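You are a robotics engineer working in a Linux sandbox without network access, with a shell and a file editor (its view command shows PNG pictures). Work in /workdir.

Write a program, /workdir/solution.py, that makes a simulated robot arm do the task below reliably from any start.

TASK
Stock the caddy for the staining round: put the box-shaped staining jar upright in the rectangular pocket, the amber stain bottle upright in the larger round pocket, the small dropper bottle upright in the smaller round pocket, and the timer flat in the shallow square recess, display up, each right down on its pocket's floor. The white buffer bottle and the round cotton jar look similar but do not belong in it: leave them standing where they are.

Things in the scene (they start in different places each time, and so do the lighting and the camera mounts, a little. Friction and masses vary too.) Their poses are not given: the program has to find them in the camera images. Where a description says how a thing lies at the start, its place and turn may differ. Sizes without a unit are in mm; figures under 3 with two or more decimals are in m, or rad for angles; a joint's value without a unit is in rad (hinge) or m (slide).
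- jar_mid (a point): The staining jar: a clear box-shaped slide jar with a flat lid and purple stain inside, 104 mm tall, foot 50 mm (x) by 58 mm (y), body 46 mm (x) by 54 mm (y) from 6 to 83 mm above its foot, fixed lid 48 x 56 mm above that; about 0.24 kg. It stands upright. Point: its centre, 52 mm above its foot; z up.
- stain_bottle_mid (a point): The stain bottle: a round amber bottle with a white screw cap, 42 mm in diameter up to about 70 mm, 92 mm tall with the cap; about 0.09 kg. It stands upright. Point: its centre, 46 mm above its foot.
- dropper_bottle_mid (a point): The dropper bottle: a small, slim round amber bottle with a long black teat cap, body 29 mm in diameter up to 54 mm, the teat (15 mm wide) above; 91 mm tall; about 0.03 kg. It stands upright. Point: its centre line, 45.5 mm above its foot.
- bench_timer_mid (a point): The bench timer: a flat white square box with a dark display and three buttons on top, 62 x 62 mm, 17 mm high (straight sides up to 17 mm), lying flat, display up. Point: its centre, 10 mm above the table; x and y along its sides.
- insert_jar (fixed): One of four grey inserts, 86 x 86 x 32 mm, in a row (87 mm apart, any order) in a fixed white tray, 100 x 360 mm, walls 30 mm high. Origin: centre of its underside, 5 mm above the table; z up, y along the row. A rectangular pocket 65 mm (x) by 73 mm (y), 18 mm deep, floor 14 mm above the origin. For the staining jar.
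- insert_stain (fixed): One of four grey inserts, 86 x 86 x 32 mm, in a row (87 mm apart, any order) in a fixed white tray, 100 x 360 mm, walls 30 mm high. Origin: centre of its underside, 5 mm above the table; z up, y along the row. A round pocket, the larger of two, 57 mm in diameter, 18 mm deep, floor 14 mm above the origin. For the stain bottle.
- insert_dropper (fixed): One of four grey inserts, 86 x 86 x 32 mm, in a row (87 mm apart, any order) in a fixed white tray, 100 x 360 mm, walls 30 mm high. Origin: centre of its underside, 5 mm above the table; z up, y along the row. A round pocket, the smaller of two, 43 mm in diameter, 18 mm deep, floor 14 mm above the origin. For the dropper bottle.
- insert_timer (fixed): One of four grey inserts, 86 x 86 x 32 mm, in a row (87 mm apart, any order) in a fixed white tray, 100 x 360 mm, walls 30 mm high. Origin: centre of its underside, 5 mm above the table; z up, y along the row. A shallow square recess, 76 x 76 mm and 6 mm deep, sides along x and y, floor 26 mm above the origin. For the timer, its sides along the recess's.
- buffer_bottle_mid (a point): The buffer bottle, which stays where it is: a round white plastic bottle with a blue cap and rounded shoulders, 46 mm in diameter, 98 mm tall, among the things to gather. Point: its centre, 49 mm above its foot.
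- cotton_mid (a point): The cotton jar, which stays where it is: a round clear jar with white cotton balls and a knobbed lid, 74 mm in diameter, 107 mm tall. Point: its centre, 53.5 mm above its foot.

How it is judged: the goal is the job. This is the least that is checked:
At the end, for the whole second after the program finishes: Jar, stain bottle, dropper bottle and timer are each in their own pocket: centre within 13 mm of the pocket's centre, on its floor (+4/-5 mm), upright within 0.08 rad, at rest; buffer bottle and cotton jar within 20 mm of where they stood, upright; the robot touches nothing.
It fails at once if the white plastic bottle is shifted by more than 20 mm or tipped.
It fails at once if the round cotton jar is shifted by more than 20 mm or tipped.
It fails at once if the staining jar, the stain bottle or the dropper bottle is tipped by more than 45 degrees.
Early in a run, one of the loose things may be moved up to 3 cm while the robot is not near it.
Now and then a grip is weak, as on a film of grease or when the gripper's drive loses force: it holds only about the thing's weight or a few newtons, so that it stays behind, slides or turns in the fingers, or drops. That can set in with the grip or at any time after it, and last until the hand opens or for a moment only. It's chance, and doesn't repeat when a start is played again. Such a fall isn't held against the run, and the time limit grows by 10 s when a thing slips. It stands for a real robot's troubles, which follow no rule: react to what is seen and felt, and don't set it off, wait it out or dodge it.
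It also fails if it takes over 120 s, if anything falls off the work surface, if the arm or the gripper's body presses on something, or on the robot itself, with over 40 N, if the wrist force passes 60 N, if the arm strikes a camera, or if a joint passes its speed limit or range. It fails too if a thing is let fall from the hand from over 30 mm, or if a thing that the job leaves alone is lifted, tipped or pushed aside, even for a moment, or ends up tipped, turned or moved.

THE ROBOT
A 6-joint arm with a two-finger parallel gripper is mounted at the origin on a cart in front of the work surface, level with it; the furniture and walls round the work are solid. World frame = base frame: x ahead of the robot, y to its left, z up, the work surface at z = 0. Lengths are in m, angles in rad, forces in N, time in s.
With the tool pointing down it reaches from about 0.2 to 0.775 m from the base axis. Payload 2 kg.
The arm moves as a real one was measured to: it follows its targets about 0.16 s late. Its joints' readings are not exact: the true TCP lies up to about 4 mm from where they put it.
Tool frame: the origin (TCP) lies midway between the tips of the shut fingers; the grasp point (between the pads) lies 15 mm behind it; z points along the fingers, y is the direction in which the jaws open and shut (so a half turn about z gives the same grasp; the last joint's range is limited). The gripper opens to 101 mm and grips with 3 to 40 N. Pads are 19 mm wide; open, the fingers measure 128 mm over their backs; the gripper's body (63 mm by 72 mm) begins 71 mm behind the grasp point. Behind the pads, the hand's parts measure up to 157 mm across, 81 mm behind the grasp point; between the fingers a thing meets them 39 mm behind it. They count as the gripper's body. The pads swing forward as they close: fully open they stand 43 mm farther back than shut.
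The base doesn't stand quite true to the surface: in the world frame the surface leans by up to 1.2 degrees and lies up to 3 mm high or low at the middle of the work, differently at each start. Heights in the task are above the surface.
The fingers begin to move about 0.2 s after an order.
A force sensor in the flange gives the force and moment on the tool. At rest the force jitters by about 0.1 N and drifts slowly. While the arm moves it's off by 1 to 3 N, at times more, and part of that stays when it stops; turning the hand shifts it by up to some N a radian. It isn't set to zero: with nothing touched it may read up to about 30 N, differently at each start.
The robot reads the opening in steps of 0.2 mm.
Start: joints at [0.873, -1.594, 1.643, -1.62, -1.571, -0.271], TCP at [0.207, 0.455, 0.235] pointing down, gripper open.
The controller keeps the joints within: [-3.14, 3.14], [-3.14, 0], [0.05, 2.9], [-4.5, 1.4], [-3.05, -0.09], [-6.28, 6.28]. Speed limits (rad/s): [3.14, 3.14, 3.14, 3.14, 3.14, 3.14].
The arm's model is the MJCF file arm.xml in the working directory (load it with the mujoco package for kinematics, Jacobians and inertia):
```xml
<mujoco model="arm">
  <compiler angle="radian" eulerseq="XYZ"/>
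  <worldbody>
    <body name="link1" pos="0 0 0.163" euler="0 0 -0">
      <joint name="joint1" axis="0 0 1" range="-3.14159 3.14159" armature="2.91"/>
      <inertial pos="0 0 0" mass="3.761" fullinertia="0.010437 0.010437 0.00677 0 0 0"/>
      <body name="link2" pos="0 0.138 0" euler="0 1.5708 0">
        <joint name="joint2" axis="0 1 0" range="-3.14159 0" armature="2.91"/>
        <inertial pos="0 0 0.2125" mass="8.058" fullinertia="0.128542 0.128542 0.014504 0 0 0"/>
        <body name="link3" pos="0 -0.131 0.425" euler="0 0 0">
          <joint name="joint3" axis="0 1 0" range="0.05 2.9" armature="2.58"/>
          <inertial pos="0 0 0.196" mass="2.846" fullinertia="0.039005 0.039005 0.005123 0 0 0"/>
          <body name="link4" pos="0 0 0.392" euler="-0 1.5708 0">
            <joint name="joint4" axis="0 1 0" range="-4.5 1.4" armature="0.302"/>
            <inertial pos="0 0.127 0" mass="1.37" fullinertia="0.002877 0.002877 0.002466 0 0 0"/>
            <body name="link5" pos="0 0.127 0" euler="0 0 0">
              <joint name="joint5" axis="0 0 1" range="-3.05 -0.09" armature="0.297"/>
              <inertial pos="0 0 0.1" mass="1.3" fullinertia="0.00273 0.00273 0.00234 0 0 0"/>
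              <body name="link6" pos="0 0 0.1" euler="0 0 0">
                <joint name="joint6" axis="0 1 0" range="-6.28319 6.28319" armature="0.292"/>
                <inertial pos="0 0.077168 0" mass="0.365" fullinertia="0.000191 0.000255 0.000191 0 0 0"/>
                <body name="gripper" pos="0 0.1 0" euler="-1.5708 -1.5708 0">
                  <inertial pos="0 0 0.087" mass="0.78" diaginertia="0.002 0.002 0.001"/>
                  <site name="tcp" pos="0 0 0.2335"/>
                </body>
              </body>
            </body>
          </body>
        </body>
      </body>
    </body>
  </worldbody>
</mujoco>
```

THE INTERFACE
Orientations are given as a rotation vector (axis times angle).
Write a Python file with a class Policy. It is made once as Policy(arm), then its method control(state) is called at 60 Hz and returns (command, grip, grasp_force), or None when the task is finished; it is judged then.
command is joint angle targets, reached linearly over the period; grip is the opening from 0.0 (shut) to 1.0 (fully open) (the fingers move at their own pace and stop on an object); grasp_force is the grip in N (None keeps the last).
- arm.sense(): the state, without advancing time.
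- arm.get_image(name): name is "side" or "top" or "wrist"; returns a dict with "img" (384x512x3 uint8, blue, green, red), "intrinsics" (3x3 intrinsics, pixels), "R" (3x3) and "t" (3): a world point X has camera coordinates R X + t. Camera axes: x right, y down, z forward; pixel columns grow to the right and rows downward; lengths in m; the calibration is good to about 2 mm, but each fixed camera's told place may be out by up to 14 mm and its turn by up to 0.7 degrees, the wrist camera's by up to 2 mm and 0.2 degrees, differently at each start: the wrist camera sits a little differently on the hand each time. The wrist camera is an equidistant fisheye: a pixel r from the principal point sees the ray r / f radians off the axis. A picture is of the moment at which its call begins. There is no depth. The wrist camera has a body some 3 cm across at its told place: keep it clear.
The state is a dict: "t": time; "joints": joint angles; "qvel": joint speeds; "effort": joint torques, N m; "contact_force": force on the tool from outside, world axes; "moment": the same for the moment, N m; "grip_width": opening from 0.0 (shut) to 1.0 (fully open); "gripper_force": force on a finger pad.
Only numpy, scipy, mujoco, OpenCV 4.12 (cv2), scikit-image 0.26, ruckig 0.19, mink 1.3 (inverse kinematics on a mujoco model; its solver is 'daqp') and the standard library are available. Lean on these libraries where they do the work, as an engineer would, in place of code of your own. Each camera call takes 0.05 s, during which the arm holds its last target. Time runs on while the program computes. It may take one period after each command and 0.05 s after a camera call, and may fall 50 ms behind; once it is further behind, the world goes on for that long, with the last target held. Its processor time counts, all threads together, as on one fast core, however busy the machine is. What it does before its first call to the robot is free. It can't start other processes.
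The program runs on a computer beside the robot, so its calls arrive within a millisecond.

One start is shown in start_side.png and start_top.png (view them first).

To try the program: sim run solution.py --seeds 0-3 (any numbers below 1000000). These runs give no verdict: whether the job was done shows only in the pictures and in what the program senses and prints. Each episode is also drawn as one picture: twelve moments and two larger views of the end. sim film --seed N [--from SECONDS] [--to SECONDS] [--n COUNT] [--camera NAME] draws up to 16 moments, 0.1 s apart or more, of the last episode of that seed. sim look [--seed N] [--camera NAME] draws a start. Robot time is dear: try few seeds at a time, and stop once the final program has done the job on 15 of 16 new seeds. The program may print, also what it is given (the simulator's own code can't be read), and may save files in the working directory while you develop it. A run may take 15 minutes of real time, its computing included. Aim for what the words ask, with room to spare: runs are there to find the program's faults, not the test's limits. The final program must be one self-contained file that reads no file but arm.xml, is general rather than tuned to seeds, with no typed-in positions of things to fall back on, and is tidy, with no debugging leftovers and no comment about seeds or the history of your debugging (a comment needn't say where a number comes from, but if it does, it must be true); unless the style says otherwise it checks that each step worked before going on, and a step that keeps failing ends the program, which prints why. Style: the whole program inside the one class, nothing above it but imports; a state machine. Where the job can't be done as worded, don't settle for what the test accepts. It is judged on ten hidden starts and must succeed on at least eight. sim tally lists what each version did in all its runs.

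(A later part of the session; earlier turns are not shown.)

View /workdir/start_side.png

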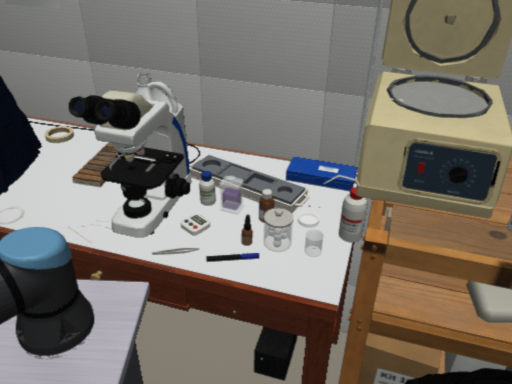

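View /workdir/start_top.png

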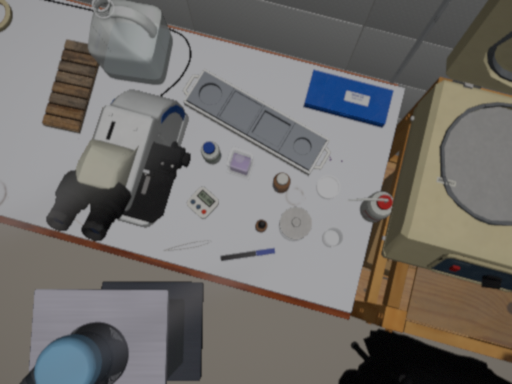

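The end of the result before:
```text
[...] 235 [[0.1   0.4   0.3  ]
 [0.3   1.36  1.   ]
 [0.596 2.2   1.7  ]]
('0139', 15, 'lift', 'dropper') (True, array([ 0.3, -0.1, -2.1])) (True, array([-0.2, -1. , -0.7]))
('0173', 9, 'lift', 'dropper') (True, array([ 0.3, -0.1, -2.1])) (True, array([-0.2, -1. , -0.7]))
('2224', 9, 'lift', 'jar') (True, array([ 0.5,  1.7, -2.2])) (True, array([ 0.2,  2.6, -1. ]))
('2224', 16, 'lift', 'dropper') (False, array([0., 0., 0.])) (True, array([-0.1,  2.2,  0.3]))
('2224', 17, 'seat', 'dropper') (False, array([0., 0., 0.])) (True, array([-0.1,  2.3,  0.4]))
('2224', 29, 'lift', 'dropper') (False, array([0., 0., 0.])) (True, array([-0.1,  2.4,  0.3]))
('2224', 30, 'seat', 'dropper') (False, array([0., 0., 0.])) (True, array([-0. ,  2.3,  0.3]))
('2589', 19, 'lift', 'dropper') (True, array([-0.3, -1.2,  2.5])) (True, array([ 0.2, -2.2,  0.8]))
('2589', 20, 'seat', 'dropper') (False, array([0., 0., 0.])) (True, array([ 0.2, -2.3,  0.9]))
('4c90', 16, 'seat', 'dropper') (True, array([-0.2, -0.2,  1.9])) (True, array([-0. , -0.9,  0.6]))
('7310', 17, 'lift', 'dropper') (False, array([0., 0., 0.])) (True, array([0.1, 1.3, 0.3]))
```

```bash
cd /workdir; awk 'length>120' solution.py; sim run solution.py --seeds 109-114 | grep -v 'inspect: the [tjsd].* is in'
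```

```text
seed 109: ran (62.58 s, 6.26 s of it while the program computed)
  peaks (forces smoothed over 0.04 s; joint_speed as a share of its limit): {'wrist_N': 9.27, 'joint_speed': 0.77}
  printed:
       8.7 s  plan: jar next, with 12 mm of room
      10.0 s  approach: moved: dropper
      10.1 s  plan: jar next, with 12 mm of room
      22.9 s  release: the jar is in its pocket, 0.6 mm off centre
      22.9 s  plan: dropper next, with 12 mm of room
      34.3 s  release: the dropper is in its pocket, 0.9 mm off centre
      34.5 s  plan: stain next, with 12 mm of room
      47.3 s  release: the stain is in its pocket, 0.7 mm off centre
      47.4 s  plan: timer next, with 10 mm of room
      60.0 s  release: the timer is in its pocket, 0.3 mm off centre
      61.2 s  inspect: the caddy is stocked
seed 110: ran (73.43 s, 9.58 s of it while the program computed)
  peaks (forces smoothed over 0.04 s; joint_speed as a share of its limit): {'wrist_N': 14.77, 'joint_speed': 0.62}
  printed:
      13.6 s  plan: dropper next, with 12 mm of room
      26.6 s  release: the dropper is in its pocket, 1.4 mm off centre
      26.7 s  plan: stain next, with 12 mm of room
      31.8 s  lift: stain: weak grip
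      35.1 s  release: the stain is not in its pocket
      35.1 s  plan: stain next, with 12 mm of room
      47.1 s  release: the stain is in its pocket, 0.8 mm off centre
      47.1 s  plan: timer next, with 12 mm of room
      59.8 s  release: the timer is in its pocket, 0.6 mm off centre
      59.9 s  plan: jar next, with 12 mm of room
      70.4 s  release: the jar is in its pocket, 1.2 mm off centre
      72.1 s  inspect: the caddy is stocked
seed 111: ran (63.95 s, 3.77 s of it while the program computed)
  peaks (forces smoothed over 0.04 s; joint_speed as a share of its limit): {'wrist_N': 6.54, 'joint_speed': 0.72}
  printed:
       8.4 s  plan: timer next, with 12 mm of room
      11.2 s  approach: moved: timer
      11.2 s  plan: timer next, with 11 mm of room
      15.5 s  lift: timer: weak grip
      17.6 s  release: the timer is not in its pocket
      17.7 s  plan: timer next, with 10 mm of room
      28.6 s  release: the timer is in its pocket, 0.6 mm off centre
      28.6 s  plan: jar next, with 12 mm of room
      37.8 s  release: the jar is in its pocket, 1.0 mm off centre
      37.9 s  plan: stain next, with 11 mm of room
      47.7 s  release: the stain is in its pocket, 1.6 mm off centre
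      47.8 s  plan: dropper next, with 12 mm of room
      60.5 s  release: the dropper is in its pocket, 1.7 mm off centre
      62.6 s  inspect: the caddy is stocked
seed 112: ran (53.83 s, 2.34 s of it while the program computed)
  peaks (forces smoothed over 0.04 s; joint_speed as a share of its limit): {'wrist_N': 8.3, 'joint_speed': 0.62}
  printed:
       8.3 s  plan: timer next, with 11 mm of room
      18.8 s  release: the timer is in its pocket, 0.7 mm off centre
      18.8 s  plan: dropper next, with 12 mm of room
      28.4 s  release: the dropper is in its pocket, 1.0 mm off centre
      28.5 s  plan: stain next, with 12 mm of room
      40.6 s  release: the stain is in its pocket, 0.9 mm off centre
      40.7 s  plan: jar next, with 12 mm of room
      50.7 s  release: the jar is in its pocket, 0.9 mm off centre
      52.5 s  inspect: the caddy is stocked
seed 113: ran (55.25 s, 2.07 s of it while the program computed)
  peaks (forces smoothed over 0.04 s; joint_speed as a share of its limit): {'wrist_N': 9.69, 'joint_speed': 0.65}
  printed:
       8.0 s  plan: timer next, with 11 mm of room
       9.9 s  approach: moved: timer
      10.0 s  plan: timer next, with 11 mm of room
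      21.5 s  release: the timer is in its pocket, 0.4 mm off centre
      21.6 s  plan: dropper next, with 12 mm of room
      31.0 s  release: the dropper is in its pocket, 0.8 mm off centre
      31.1 s  plan: stain next, with 12 mm of room
      41.2 s  release: the stain is in its pocket, 2.2 mm off centre
      41.3 s  plan: jar next, with 12 mm of room
      52.2 s  release: the jar is in its pocket, 1.2 mm off centre
      53.9 s  inspect: the caddy is stocked
seed 114: ran (68.01 s, 4.33 s of it while the program computed)
  peaks (forces smoothed over 0.04 s; joint_speed as a share of its limit): {'wrist_N': 7.45, 'joint_speed': 0.65}
  printed:
      13.7 s  plan: timer next, with 12 mm of room
      17.6 s  lift: timer: weak grip
      19.7 s  release: the timer is not in its pocket
      19.8 s  plan: timer next, with 12 mm of room
      30.6 s  release: the timer is in its pocket, 0.3 mm off centre
      30.6 s  plan: dropper next, with 11 mm of room
      33.9 s  lift: dropper: weak grip
      35.9 s  release: the dropper is not in its pocket
      36.0 s  plan: dropper next, with 11 mm of room
      44.9 s  release: the dropper is in its pocket, 0.1 mm off centre
      44.9 s  plan: stain next, with 12 mm of room
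      54.0 s  release: the stain is in its pocket, 1.0 mm off centre
      54.0 s  plan: jar next, with 12 mm of room
      65.0 s  release: the jar is in its pocket, 2.7 mm off centre
      66.7 s  inspect: the caddy is stocked
seed 109 drawn, picture: /workdir/pics/film_68_109.png
seed 110 drawn, picture: /workdir/pics/film_68_110.png
seed 111 drawn, picture: /workdir/pics/film_68_111.png
seed 112 drawn, picture: /workdir/pics/film_68_112.png
seed 113 drawn, picture: /workdir/pics/film_68_113.png
seed 114 drawn, picture: /workdir/pics/film_68_114.png
6 run
```

```bash
cd /workdir; sim run solution.py --seeds 115-120 | grep -v 'inspect: the [tjsd].* is in'
```

```text
seed 115: ran (73.37 s, 6.8 s of it while the program computed)
  peaks (forces smoothed over 0.04 s; joint_speed as a share of its limit): {'wrist_N': 8.92, 'joint_speed': 0.66}
  printed:
       8.5 s  plan: timer next, with 12 mm of room
      12.1 s  approach: moved: dropper
      12.3 s  plan: timer next, with 12 mm of room
      24.0 s  release: the timer is in its pocket, 0.5 mm off centre
      24.1 s  plan: dropper next, with 12 mm of room
      27.3 s  lift: dropper: weak grip
      29.3 s  release: the dropper is not in its pocket
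      29.4 s  plan: dropper next, with 12 mm of room
      32.7 s  lift: dropper: weak grip
      34.7 s  release: the dropper is not in its pocket
      34.8 s  plan: dropper next, with 12 mm of room
      38.1 s  lift: dropper: weak grip
      40.2 s  release: the dropper is not in its pocket
      40.2 s  plan: dropper next, with 12 mm of room
      48.7 s  release: the dropper is in its pocket, 0.6 mm off centre
      48.7 s  plan: jar next, with 12 mm of room
      57.7 s  release: the jar is in its pocket, 0.9 mm off centre
      57.8 s  plan: stain next, with 12 mm of room
      70.3 s  release: the stain is in its pocket, 0.5 mm off centre
      72.0 s  inspect: the caddy is stocked
seed 116: ran (58.4 s, 6.43 s of it while the program computed)
  peaks (forces smoothed over 0.04 s; joint_speed as a share of its limit): {'wrist_N': 8.2, 'joint_speed': 0.65}
  printed:
       8.4 s  plan: dropper next, with 12 mm of room
      20.6 s  release: the dropper is in its pocket, 1.0 mm off centre
      20.7 s  plan: timer next, with 8 mm of room
      32.5 s  release: the timer is in its pocket, 0.8 mm off centre
      32.6 s  plan: jar next, with 12 mm of room
      44.2 s  release: the jar is in its pocket, 0.8 mm off centre
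      44.3 s  plan: stain next, with 12 mm of room
      54.7 s  release: the stain is in its pocket, 2.4 mm off centre
      57.0 s  inspect: the caddy is stocked
seed 117: ran (57.19 s, 2.51 s of it while the program computed)
  peaks (forces smoothed over 0.04 s; joint_speed as a share of its limit): {'wrist_N': 8.32, 'joint_speed': 0.6}
  printed:
       8.0 s  plan: jar next, with 12 mm of room
      10.8 s  approach: moved: dropper
      10.8 s  plan: jar next, with 12 mm of room
      22.3 s  release: the jar is in its pocket, 0.2 mm off centre
      22.3 s  plan: timer next, with 11 mm of room
      32.5 s  release: the timer is in its pocket, 0.9 mm off centre
      32.6 s  plan: stain next, with 11 mm of room
      42.8 s  release: the stain is in its pocket, 0.8 mm off centre
      42.8 s  plan: dropper next, with 12 mm of room
      53.3 s  release: the dropper is in its pocket, 0.7 mm off centre
      55.8 s  inspect: the caddy is stocked
seed 118: ran (59.73 s, 8.0 s of it while the program computed)
  peaks (forces smoothed over 0.04 s; joint_speed as a share of its limit): {'wrist_N': 7.0, 'joint_speed': 0.59}
  printed:
       8.5 s  plan: timer next, with 12 mm of room
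      12.7 s  approach: moved: stain
      12.8 s  plan: timer next, with 12 mm of room
      25.6 s  release: the timer is in its pocket, 0.4 mm off centre
      25.7 s  plan: dropper next, with 11 mm of room
      35.5 s  release: the dropper is in its pocket, 1.4 mm off centre
      35.6 s  plan: stain next, with 12 mm of room
      45.3 s  release: the stain is in its pocket, 1.2 mm off centre
      45.4 s  plan: jar next, with 12 mm of room
      56.6 s  release: the jar is in its pocket, 1.2 mm off centre
      58.4 s  inspect: the caddy is stocked
seed 119: ran (64.13 s, 4.11 s of it while the program computed)
  peaks (forces smoothed over 0.04 s; joint_speed as a share of its limit): {'wrist_N': 9.49, 'joint_speed': 0.57}
  printed:
      13.8 s  plan: timer next, with 12 mm of room
      17.4 s  lift: timer: weak grip
      19.4 s  release: the timer is not in its pocket
      19.5 s  plan: timer next, with 12 mm of room
      28.4 s  release: the timer is in its pocket, 0.7 mm off centre
      28.5 s  plan: dropper next, with 12 mm of room
      39.3 s  release: the dropper is in its pocket, 1.0 mm off centre
      39.4 s  plan: jar next, with 11 mm of room
      49.3 s  release: the jar is in its pocket, 1.4 mm off centre
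      49.4 s  plan: stain next, with 12 mm of room
      60.8 s  release: the stain is in its pocket, 0.1 mm off centre
      62.8 s  inspect: the caddy is stocked
seed 120: ran (56.68 s, 2.66 s of it while the program computed)
  peaks (forces smoothed over 0.04 s; joint_speed as a share of its limit): {'wrist_N': 8.17, 'joint_speed': 0.64}
  printed:
       8.1 s  plan: timer next, with 12 mm of room
      18.2 s  release: the timer is in its pocket, 0.5 mm off centre
      18.3 s  plan: dropper next, with 12 mm of room
      31.2 s  release: the dropper is in its pocket, 1.2 mm off centre
      31.3 s  plan: jar next, with 12 mm of room
      42.4 s  release: the jar is in its pocket, 1.2 mm off centre
      42.4 s  plan: stain next, with 12 mm of room
      53.4 s  release: the stain is in its pocket, 0.5 mm off centre
      55.3 s  inspect: the caddy is stocked
seed 115 drawn, picture: /workdir/pics/film_74_115.png
seed 116 drawn, picture: /workdir/pics/film_74_116.png
seed 117 drawn, picture: /workdir/pics/film_74_117.png
seed 118 drawn, picture: /workdir/pics/film_74_118.png
seed 119 drawn, picture: /workdir/pics/film_74_119.png
seed 120 drawn, picture: /workdir/pics/film_74_120.png
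6 run
```

```bash
cd /workdir; sim run solution.py --seeds 121-125 | grep -v 'inspect: the [tjsd].* is in'; sim tally | tail -5
```

```text
seed 121: ran (52.17 s, 1.95 s of it while the program computed)
  peaks (forces smoothed over 0.04 s; joint_speed as a share of its limit): {'wrist_N': 7.43, 'joint_speed': 0.6}
  printed:
       8.1 s  plan: timer next, with 12 mm of room
      18.1 s  release: the timer is in its pocket, 0.1 mm off centre
      18.2 s  plan: dropper next, with 12 mm of room
      28.2 s  release: the dropper is in its pocket, 0.9 mm off centre
      28.3 s  plan: jar next, with 12 mm of room
      38.1 s  release: the jar is in its pocket, 0.1 mm off centre
      38.2 s  plan: stain next, with 12 mm of room
      48.9 s  release: the stain is in its pocket, 1.1 mm off centre
      50.8 s  inspect: the caddy is stocked
seed 122: ran (54.53 s, 2.03 s of it while the program computed)
  peaks (forces smoothed over 0.04 s; joint_speed as a share of its limit): {'wrist_N': 9.09, 'joint_speed': 0.68}
  printed:
       8.2 s  plan: timer next, with 12 mm of room
      19.2 s  release: the timer is in its pocket, 0.2 mm off centre
      19.3 s  plan: stain next, with 12 mm of room
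      29.5 s  release: the stain is in its pocket, 0.9 mm off centre
      29.6 s  plan: jar next, with 12 mm of room
      39.9 s  release: the jar is in its pocket, 2.0 mm off centre
      39.9 s  plan: dropper next, with 11 mm of room
      50.1 s  release: the dropper is in its pocket, 0.3 mm off centre
      53.2 s  inspect: the caddy is stocked
seed 123: ran (57.2 s, 3.3 s of it while the program computed)
  peaks (forces smoothed over 0.04 s; joint_speed as a share of its limit): {'wrist_N': 7.01, 'joint_speed': 0.59}
  printed:
       8.4 s  plan: timer next, with 12 mm of room
       9.9 s  approach: moved: timer
      10.0 s  plan: stain next, with 11 mm of room
      21.2 s  release: the stain is in its pocket, 0.7 mm off centre
      21.3 s  plan: jar next, with 11 mm of room
      30.9 s  release: the jar is in its pocket, 0.4 mm off centre
      31.0 s  plan: timer next, with 12 mm of room
      43.1 s  release: the timer is in its pocket, 2.0 mm off centre
      43.1 s  plan: dropper next, with 11 mm of room
      53.2 s  release: the dropper is in its pocket, 0.4 mm off centre
      55.9 s  inspect: the caddy is stocked
seed 124: ran (56.71 s, 3.26 s of it while the program computed)
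  peaks (forces smoothed over 0.04 s; joint_speed as a share of its limit): {'wrist_N': 6.74, 'joint_speed': 0.68}
  printed:
       8.4 s  plan: timer next, with 12 mm of room
      10.7 s  approach: moved: jar
      10.8 s  plan: timer next, with 12 mm of room
      20.4 s  release: the timer is in its pocket, 0.3 mm off centre
      20.5 s  plan: jar next, with 12 mm of room
      29.6 s  release: the jar is in its pocket, 0.5 mm off centre
      29.6 s  plan: dropper next, with 12 mm of room
      41.3 s  release: the dropper is in its pocket, 0.7 mm off centre
      41.4 s  plan: stain next, with 12 mm of room
      53.2 s  release: the stain is in its pocket, 1.0 mm off centre
      55.4 s  inspect: the caddy is stocked
seed 125: ran (54.83 s, 2.92 s of it while the program computed)
  peaks (forces smoothed over 0.04 s; joint_speed as a share of its limit): {'wrist_N': 7.15, 'joint_speed': 0.59}
  printed:
       8.3 s  plan: timer next, with 11 mm of room
      10.4 s  approach: moved: stain
      10.5 s  plan: timer next, with 11 mm of room
      18.9 s  release: the timer is in its pocket, 0.7 mm off centre
      19.0 s  plan: dropper next, with 12 mm of room
      30.4 s  release: the dropper is in its pocket, 1.4 mm off centre
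      30.5 s  plan: stain next, with 11 mm of room
      40.9 s  release: the stain is in its pocket, 0.4 mm off centre
      41.0 s  plan: jar next, with 10 mm of room
      50.9 s  release: the jar is in its pocket, 1.2 mm off centre
      53.5 s  inspect: the caddy is stocked
seed 121 drawn, picture: /workdir/pics/film_79_121.png
seed 122 drawn, picture: /workdir/pics/film_79_122.png
seed 123 drawn, picture: /workdir/pics/film_79_123.png
seed 124 drawn, picture: /workdir/pics/film_79_124.png
seed 125 drawn, picture: /workdir/pics/film_79_125.png
5 run
version 9, dev/injected.py: 4 runs, on seeds 20-23; peak wrist force 45 N, highest fall 65 mm, largest shift of a thing to be left alone 1 mm
version 10, dev/injected.py: 4 runs, on seeds 20-23; peak wrist force 38 N, highest fall 38 mm, largest shift of a thing to be left alone 0 mm
version 11, solution.py: 10 runs, on seeds 100-109; peak wrist force 13 N, highest fall 0 mm, largest shift of a thing to be left alone 0 mm
version 12, dev/logged.py: 3 runs, on seeds 107-109; peak wrist force 9 N, highest fall 0 mm, largest shift of a thing to be left alone 0 mm
version 13, solution.py as it stands: 17 runs, on seeds 109-125; peak wrist force 15 N, highest fall 1 mm, largest shift of a thing to be left alone 0 mm
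```

```bash
cd /workdir; python - <<'E'
import cv2,glob,numpy as np
ims=[]
for s in range(110,126):
    f=sorted(glob.glob(f'pics/film_*_{s}.png'))[-1]; im=cv2.imread(f)[675:,:600][90:350,110:500]
    im=cv2.resize(im,None,fx=1.2,fy=1.2,interpolation=cv2.INTER_CUBIC); cv2.putText(im,str(s),(5,22),0,.8,(0,0,255),2); ims.append(im)
cv2.imwrite('pics/ends.png',np.vstack([np.hstack(ims[i:i+4]) for i in range(0,16,4)]))
E
grep -n -i -E 'seed|debug|todo|open\(|pickle' solution.py; sed -n 1,30p solution.py; grep -n '#' solution.py | grep -v -- '-----' | cut -c1-150; python - <<'E'
import ast,re
s=open('/workdir/solution.py').read(); t=ast.parse(s); print([type(n).__name__ for n in t.body],len(s.splitlines()))
c=t.body[-1]
for n in c.body:
    names=[n.name] if isinstance(n,ast.FunctionDef) else [x.id for g in getattr(n,'targets',[]) for x in ast.walk(g) if isinstance(x,ast.Name)]
    for k in names:
        if not re.search(r'self\.'+k+r'\b',s) and '"'+k[1:]+'"' not in s: print('unused',k)
E
```

View /workdir/pics/ends.png

```text
131:        todo = frozenset(self.POCKETS) - self.stocked
132:        if not todo:
134:        self.job = self._plan_order(todo, {})[1]
136:            return self._give_up(f"no clear way to move: {', '.join(sorted(todo))}")
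462:    def _solve(self, hand, seed=None):
464:        if seed is None:
466:            seed = np.array([base, -1.4, 1.7, -1.87, -np.pi / 2, base - hand[3]])
467:        self.posture.update(seed)
632:    def _plan_order(self, todo, known):
634:        if todo and todo not in known:
635:            known[todo] = 100.0 * len(todo), None
636:            away = {name: abs((np.linalg.inv(self.tray) @ self.things[name])[0, 3]) for name in todo}
637:            for name in sorted(todo, key=lambda name: (name != "timer", away[name])):
639:                if job is None or job.cost >= known[todo][0] - 0.3:
642:                cost = job.cost + self._plan_order(todo - {name}, known)[0]
644:                if cost < known[todo][0]:
645:                    known[todo] = cost, job
646:                if cost < 0.3 * len(todo):
648:        return known.get(todo, (0.0, None))
import itertools
from types import SimpleNamespace

import cv2
import mink
import mujoco
import numpy as np
import ruckig
from scipy.optimize import least_squares, linear_sum_assignment


class Policy:
    """Stocks the staining caddy, working from the wrist camera.

    A state machine: each state is a generator that yields once per control period and returns the
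    name of the next state.

        survey -> plan -> approach -> grasp -> lift -> carry -> seat -> release -> plan ... -> inspect
        a slip while lifting:    lift -> set_down -> release -> plan
        a slip on the way:       carry or seat -> regain -> carry, if the thing still hangs in the fingers
        a failed grip or a fall: grasp or regain -> abandon -> search -> plan
        a thing not found again: approach, release or inspect -> search -> plan

    A "hand" is the vector (x, y, z, yaw, tilt) of the TCP; the tilt is about the jaws' axis.
    The pose of a thing is a 4x4 matrix with its origin in the middle of its foot.
    """

    PERIOD = 1 / 60
    FULL_OPENING = 0.101
    MAX_TRIES, MAX_UPSETS = 8, 3
32:    # Footprint (one number: a diameter) and height.
35:    # Outline and depth.
38:    # Width across the thing's x and y, height of the fingertips above its foot, force.
43:    # The cell: the part of the bench that is searched, the viewpoints, and keep-out zones round the
44:    # fixtures. The zones are in mm in the bench's axes: x from its front to its back, z above its top.
49:    CAMERA_SIDE = -1.75  # the yaw at which the camera is on the side away from the microscope
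50:    KEEP_OUT_PRISMS = (  # y range, outline in x and z
51:        ((-550, 500), ((260, -50), (260, -5), (850, -5), (850, -50))),  # bench top
52:        ((-56, 76), ((325, 0), (325, 42), (615, 42), (615, 0))),  # microscope: foot
53:        ((-70, 90), ((468, 35), (468, 75), (484, 91), (508, 91), (524, 75), (524, 35))),  # coarse focus knobs
54:        ((-90, 110), ((477, 44), (477, 71), (488, 82), (504, 82), (515, 71), (515, 44))),  # fine focus knobs
55:        ((-88, 90), ((330, 135), (330, 175), (440, 192), (485, 192), (485, 85), (430, 85))),  # stage
56:        ((-45, 63), ((325, 265), (325, 310), (515, 310), (575, 232), (603, 160), (614, 40), (500, 40))),  # limb
57:        ((-34, 52), ((335, 305), (335, 378), (365, 386), (440, 365), (455, 305))),  # head
58:        ((20, 210), ((680, 0), (680, 300), (860, 300), (860, 0))),  # canister
59:        ((-1000, -535), ((360, 200), (360, 800), (900, 800), (900, 200))),  # centrifuge
60:        ((-570, -455), ((460, 0), (460, 185), (550, 185), (550, 0))),  # wash bottle
61:        ((-485, -430), ((380, 0), (380, 65), (435, 65), (435, 0))),  # beaker
62:        ((-510, -295), ((700, 0), (700, 40), (820, 40), (820, 0))),  # slide box
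64:    KEEP_OUT_RODS = (  # radius, ends
65:        (20, (272, -23, 373, 320, -23, 345)), (20, (272, 42, 373, 320, 42, 345)),  # eyepieces
66:        (33, (322, -23, 340, 345, -23, 326)), (33, (322, 42, 340, 345, 42, 326)),  # their housings
67:        (7, (291, -219, 6, 342, -336, 6)),  # marker pen
69:    TRAVEL_HEIGHT = 0.145  # of the empty hand
70:    CARRY_LOW, CARRY_HIGH = 0.026, 0.105  # of a thing's foot above the tray
71:    PICK_PLAY, RELEASE_PLAY = 0.017, 0.011  # how much wider than the thing the fingers open
72:    ROOMY, TIGHT = 0.012, 0.002  # the gap to obstacles that is aimed for, and the least accepted
74:    TIMER_SHIFTS = (0.0, 0.011, -0.011)  # of the pads along its sides
121:            # The cotton jar matters only as an obstacle, and may stand out of sight, well clear of the work.
334:        drift = 0.1 if np.abs(goal - self.hand)[3:].max() > 0.1 else 0.0  # turning shifts the sensor's offset
530:                ("gripper", 0.020, (0.03, 0, 0.045, 0.099, 0.0045, 0.06))):  # the camera
609:        if self._leans(pose):  # the jaws lie across the lean
705:            for step in (0.05, 0.11):  # out from under the microscope's stage first
1057:        kept = self._spread([expected], np.outer((-0.002, 0, 0.002), view.tool[:3, 1]))  # the camera's mount is inexact
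['Import', 'ImportFrom', 'Import', 'Import', 'Import', 'Import', 'Import', 'ImportFrom', 'ClassDef'] 1071
unused __init__
unused control
```

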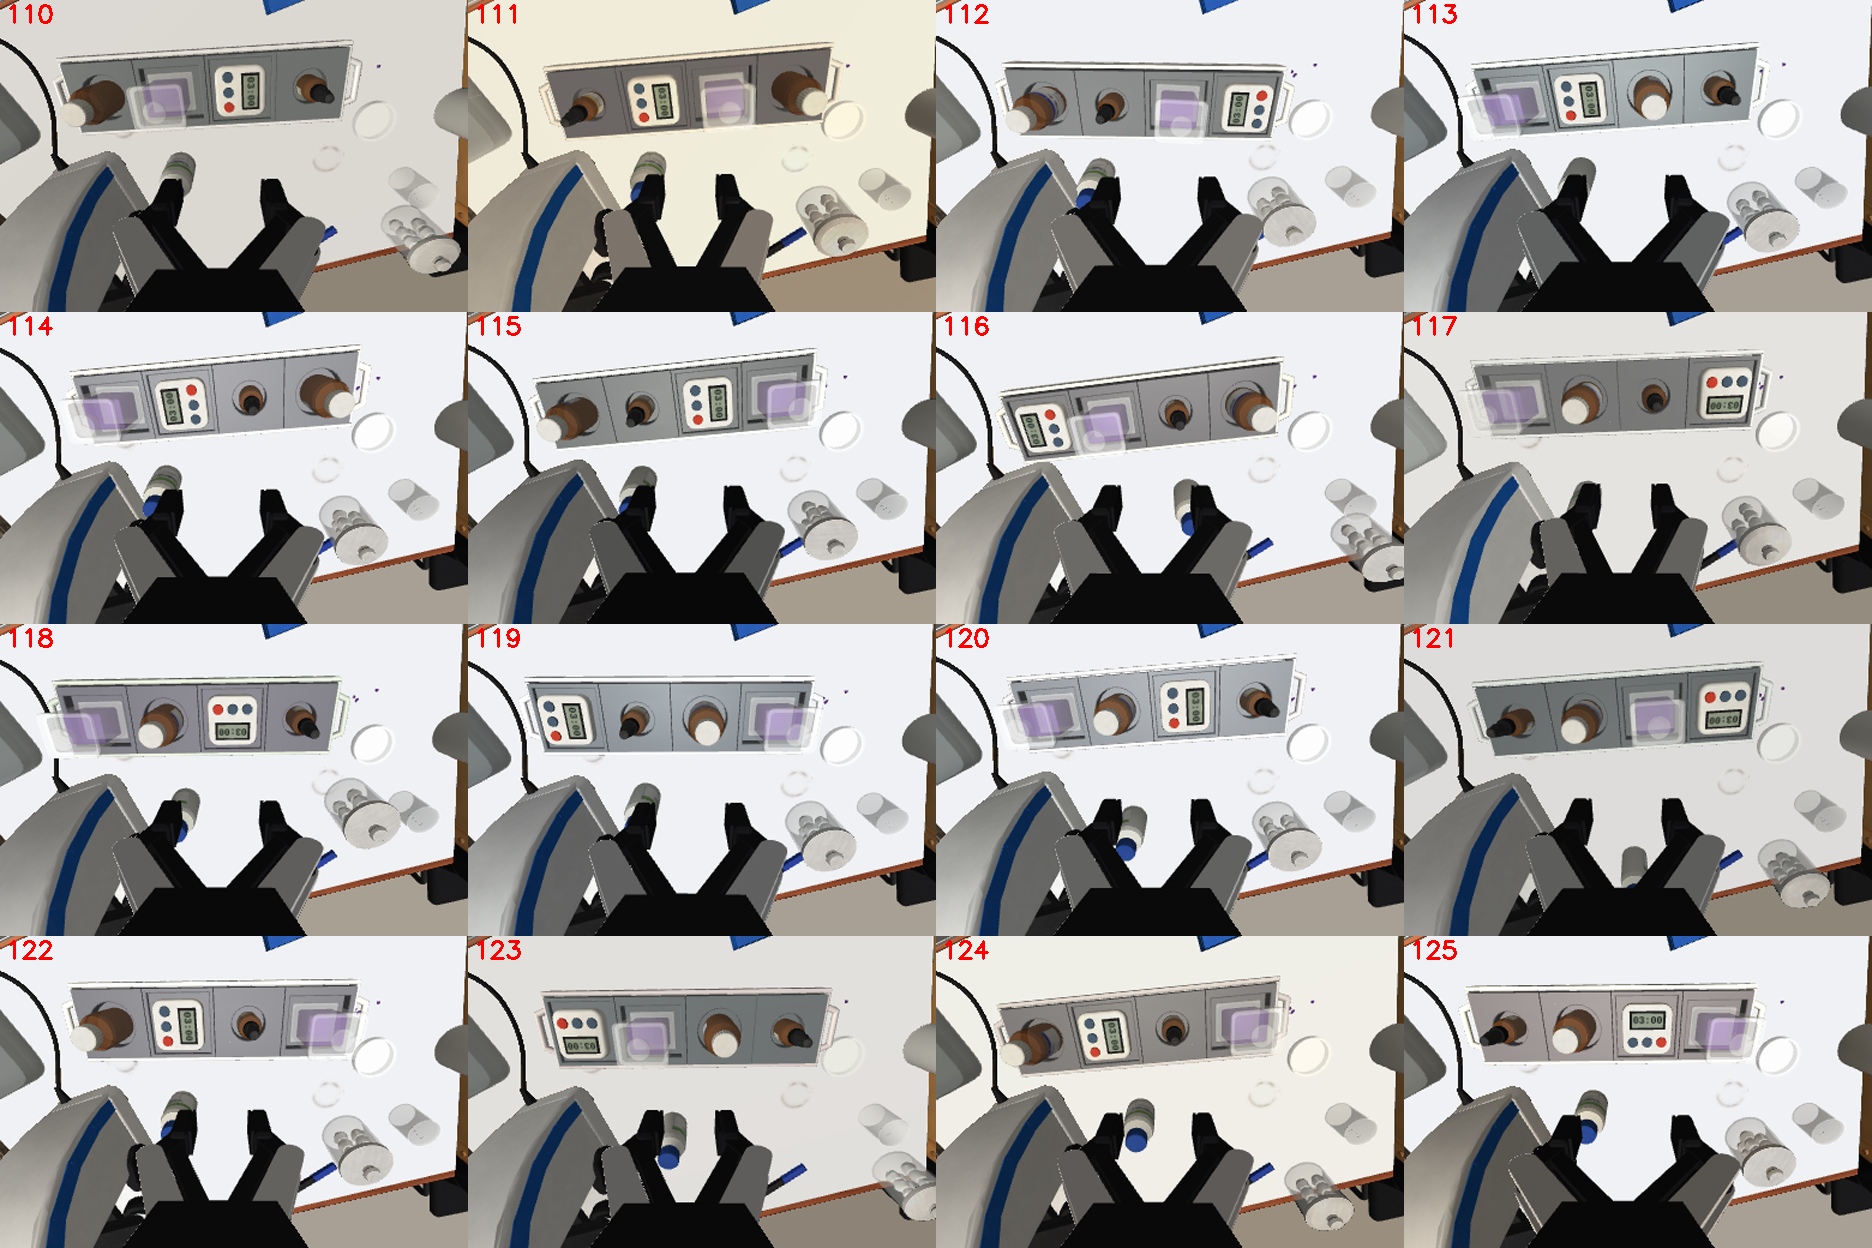

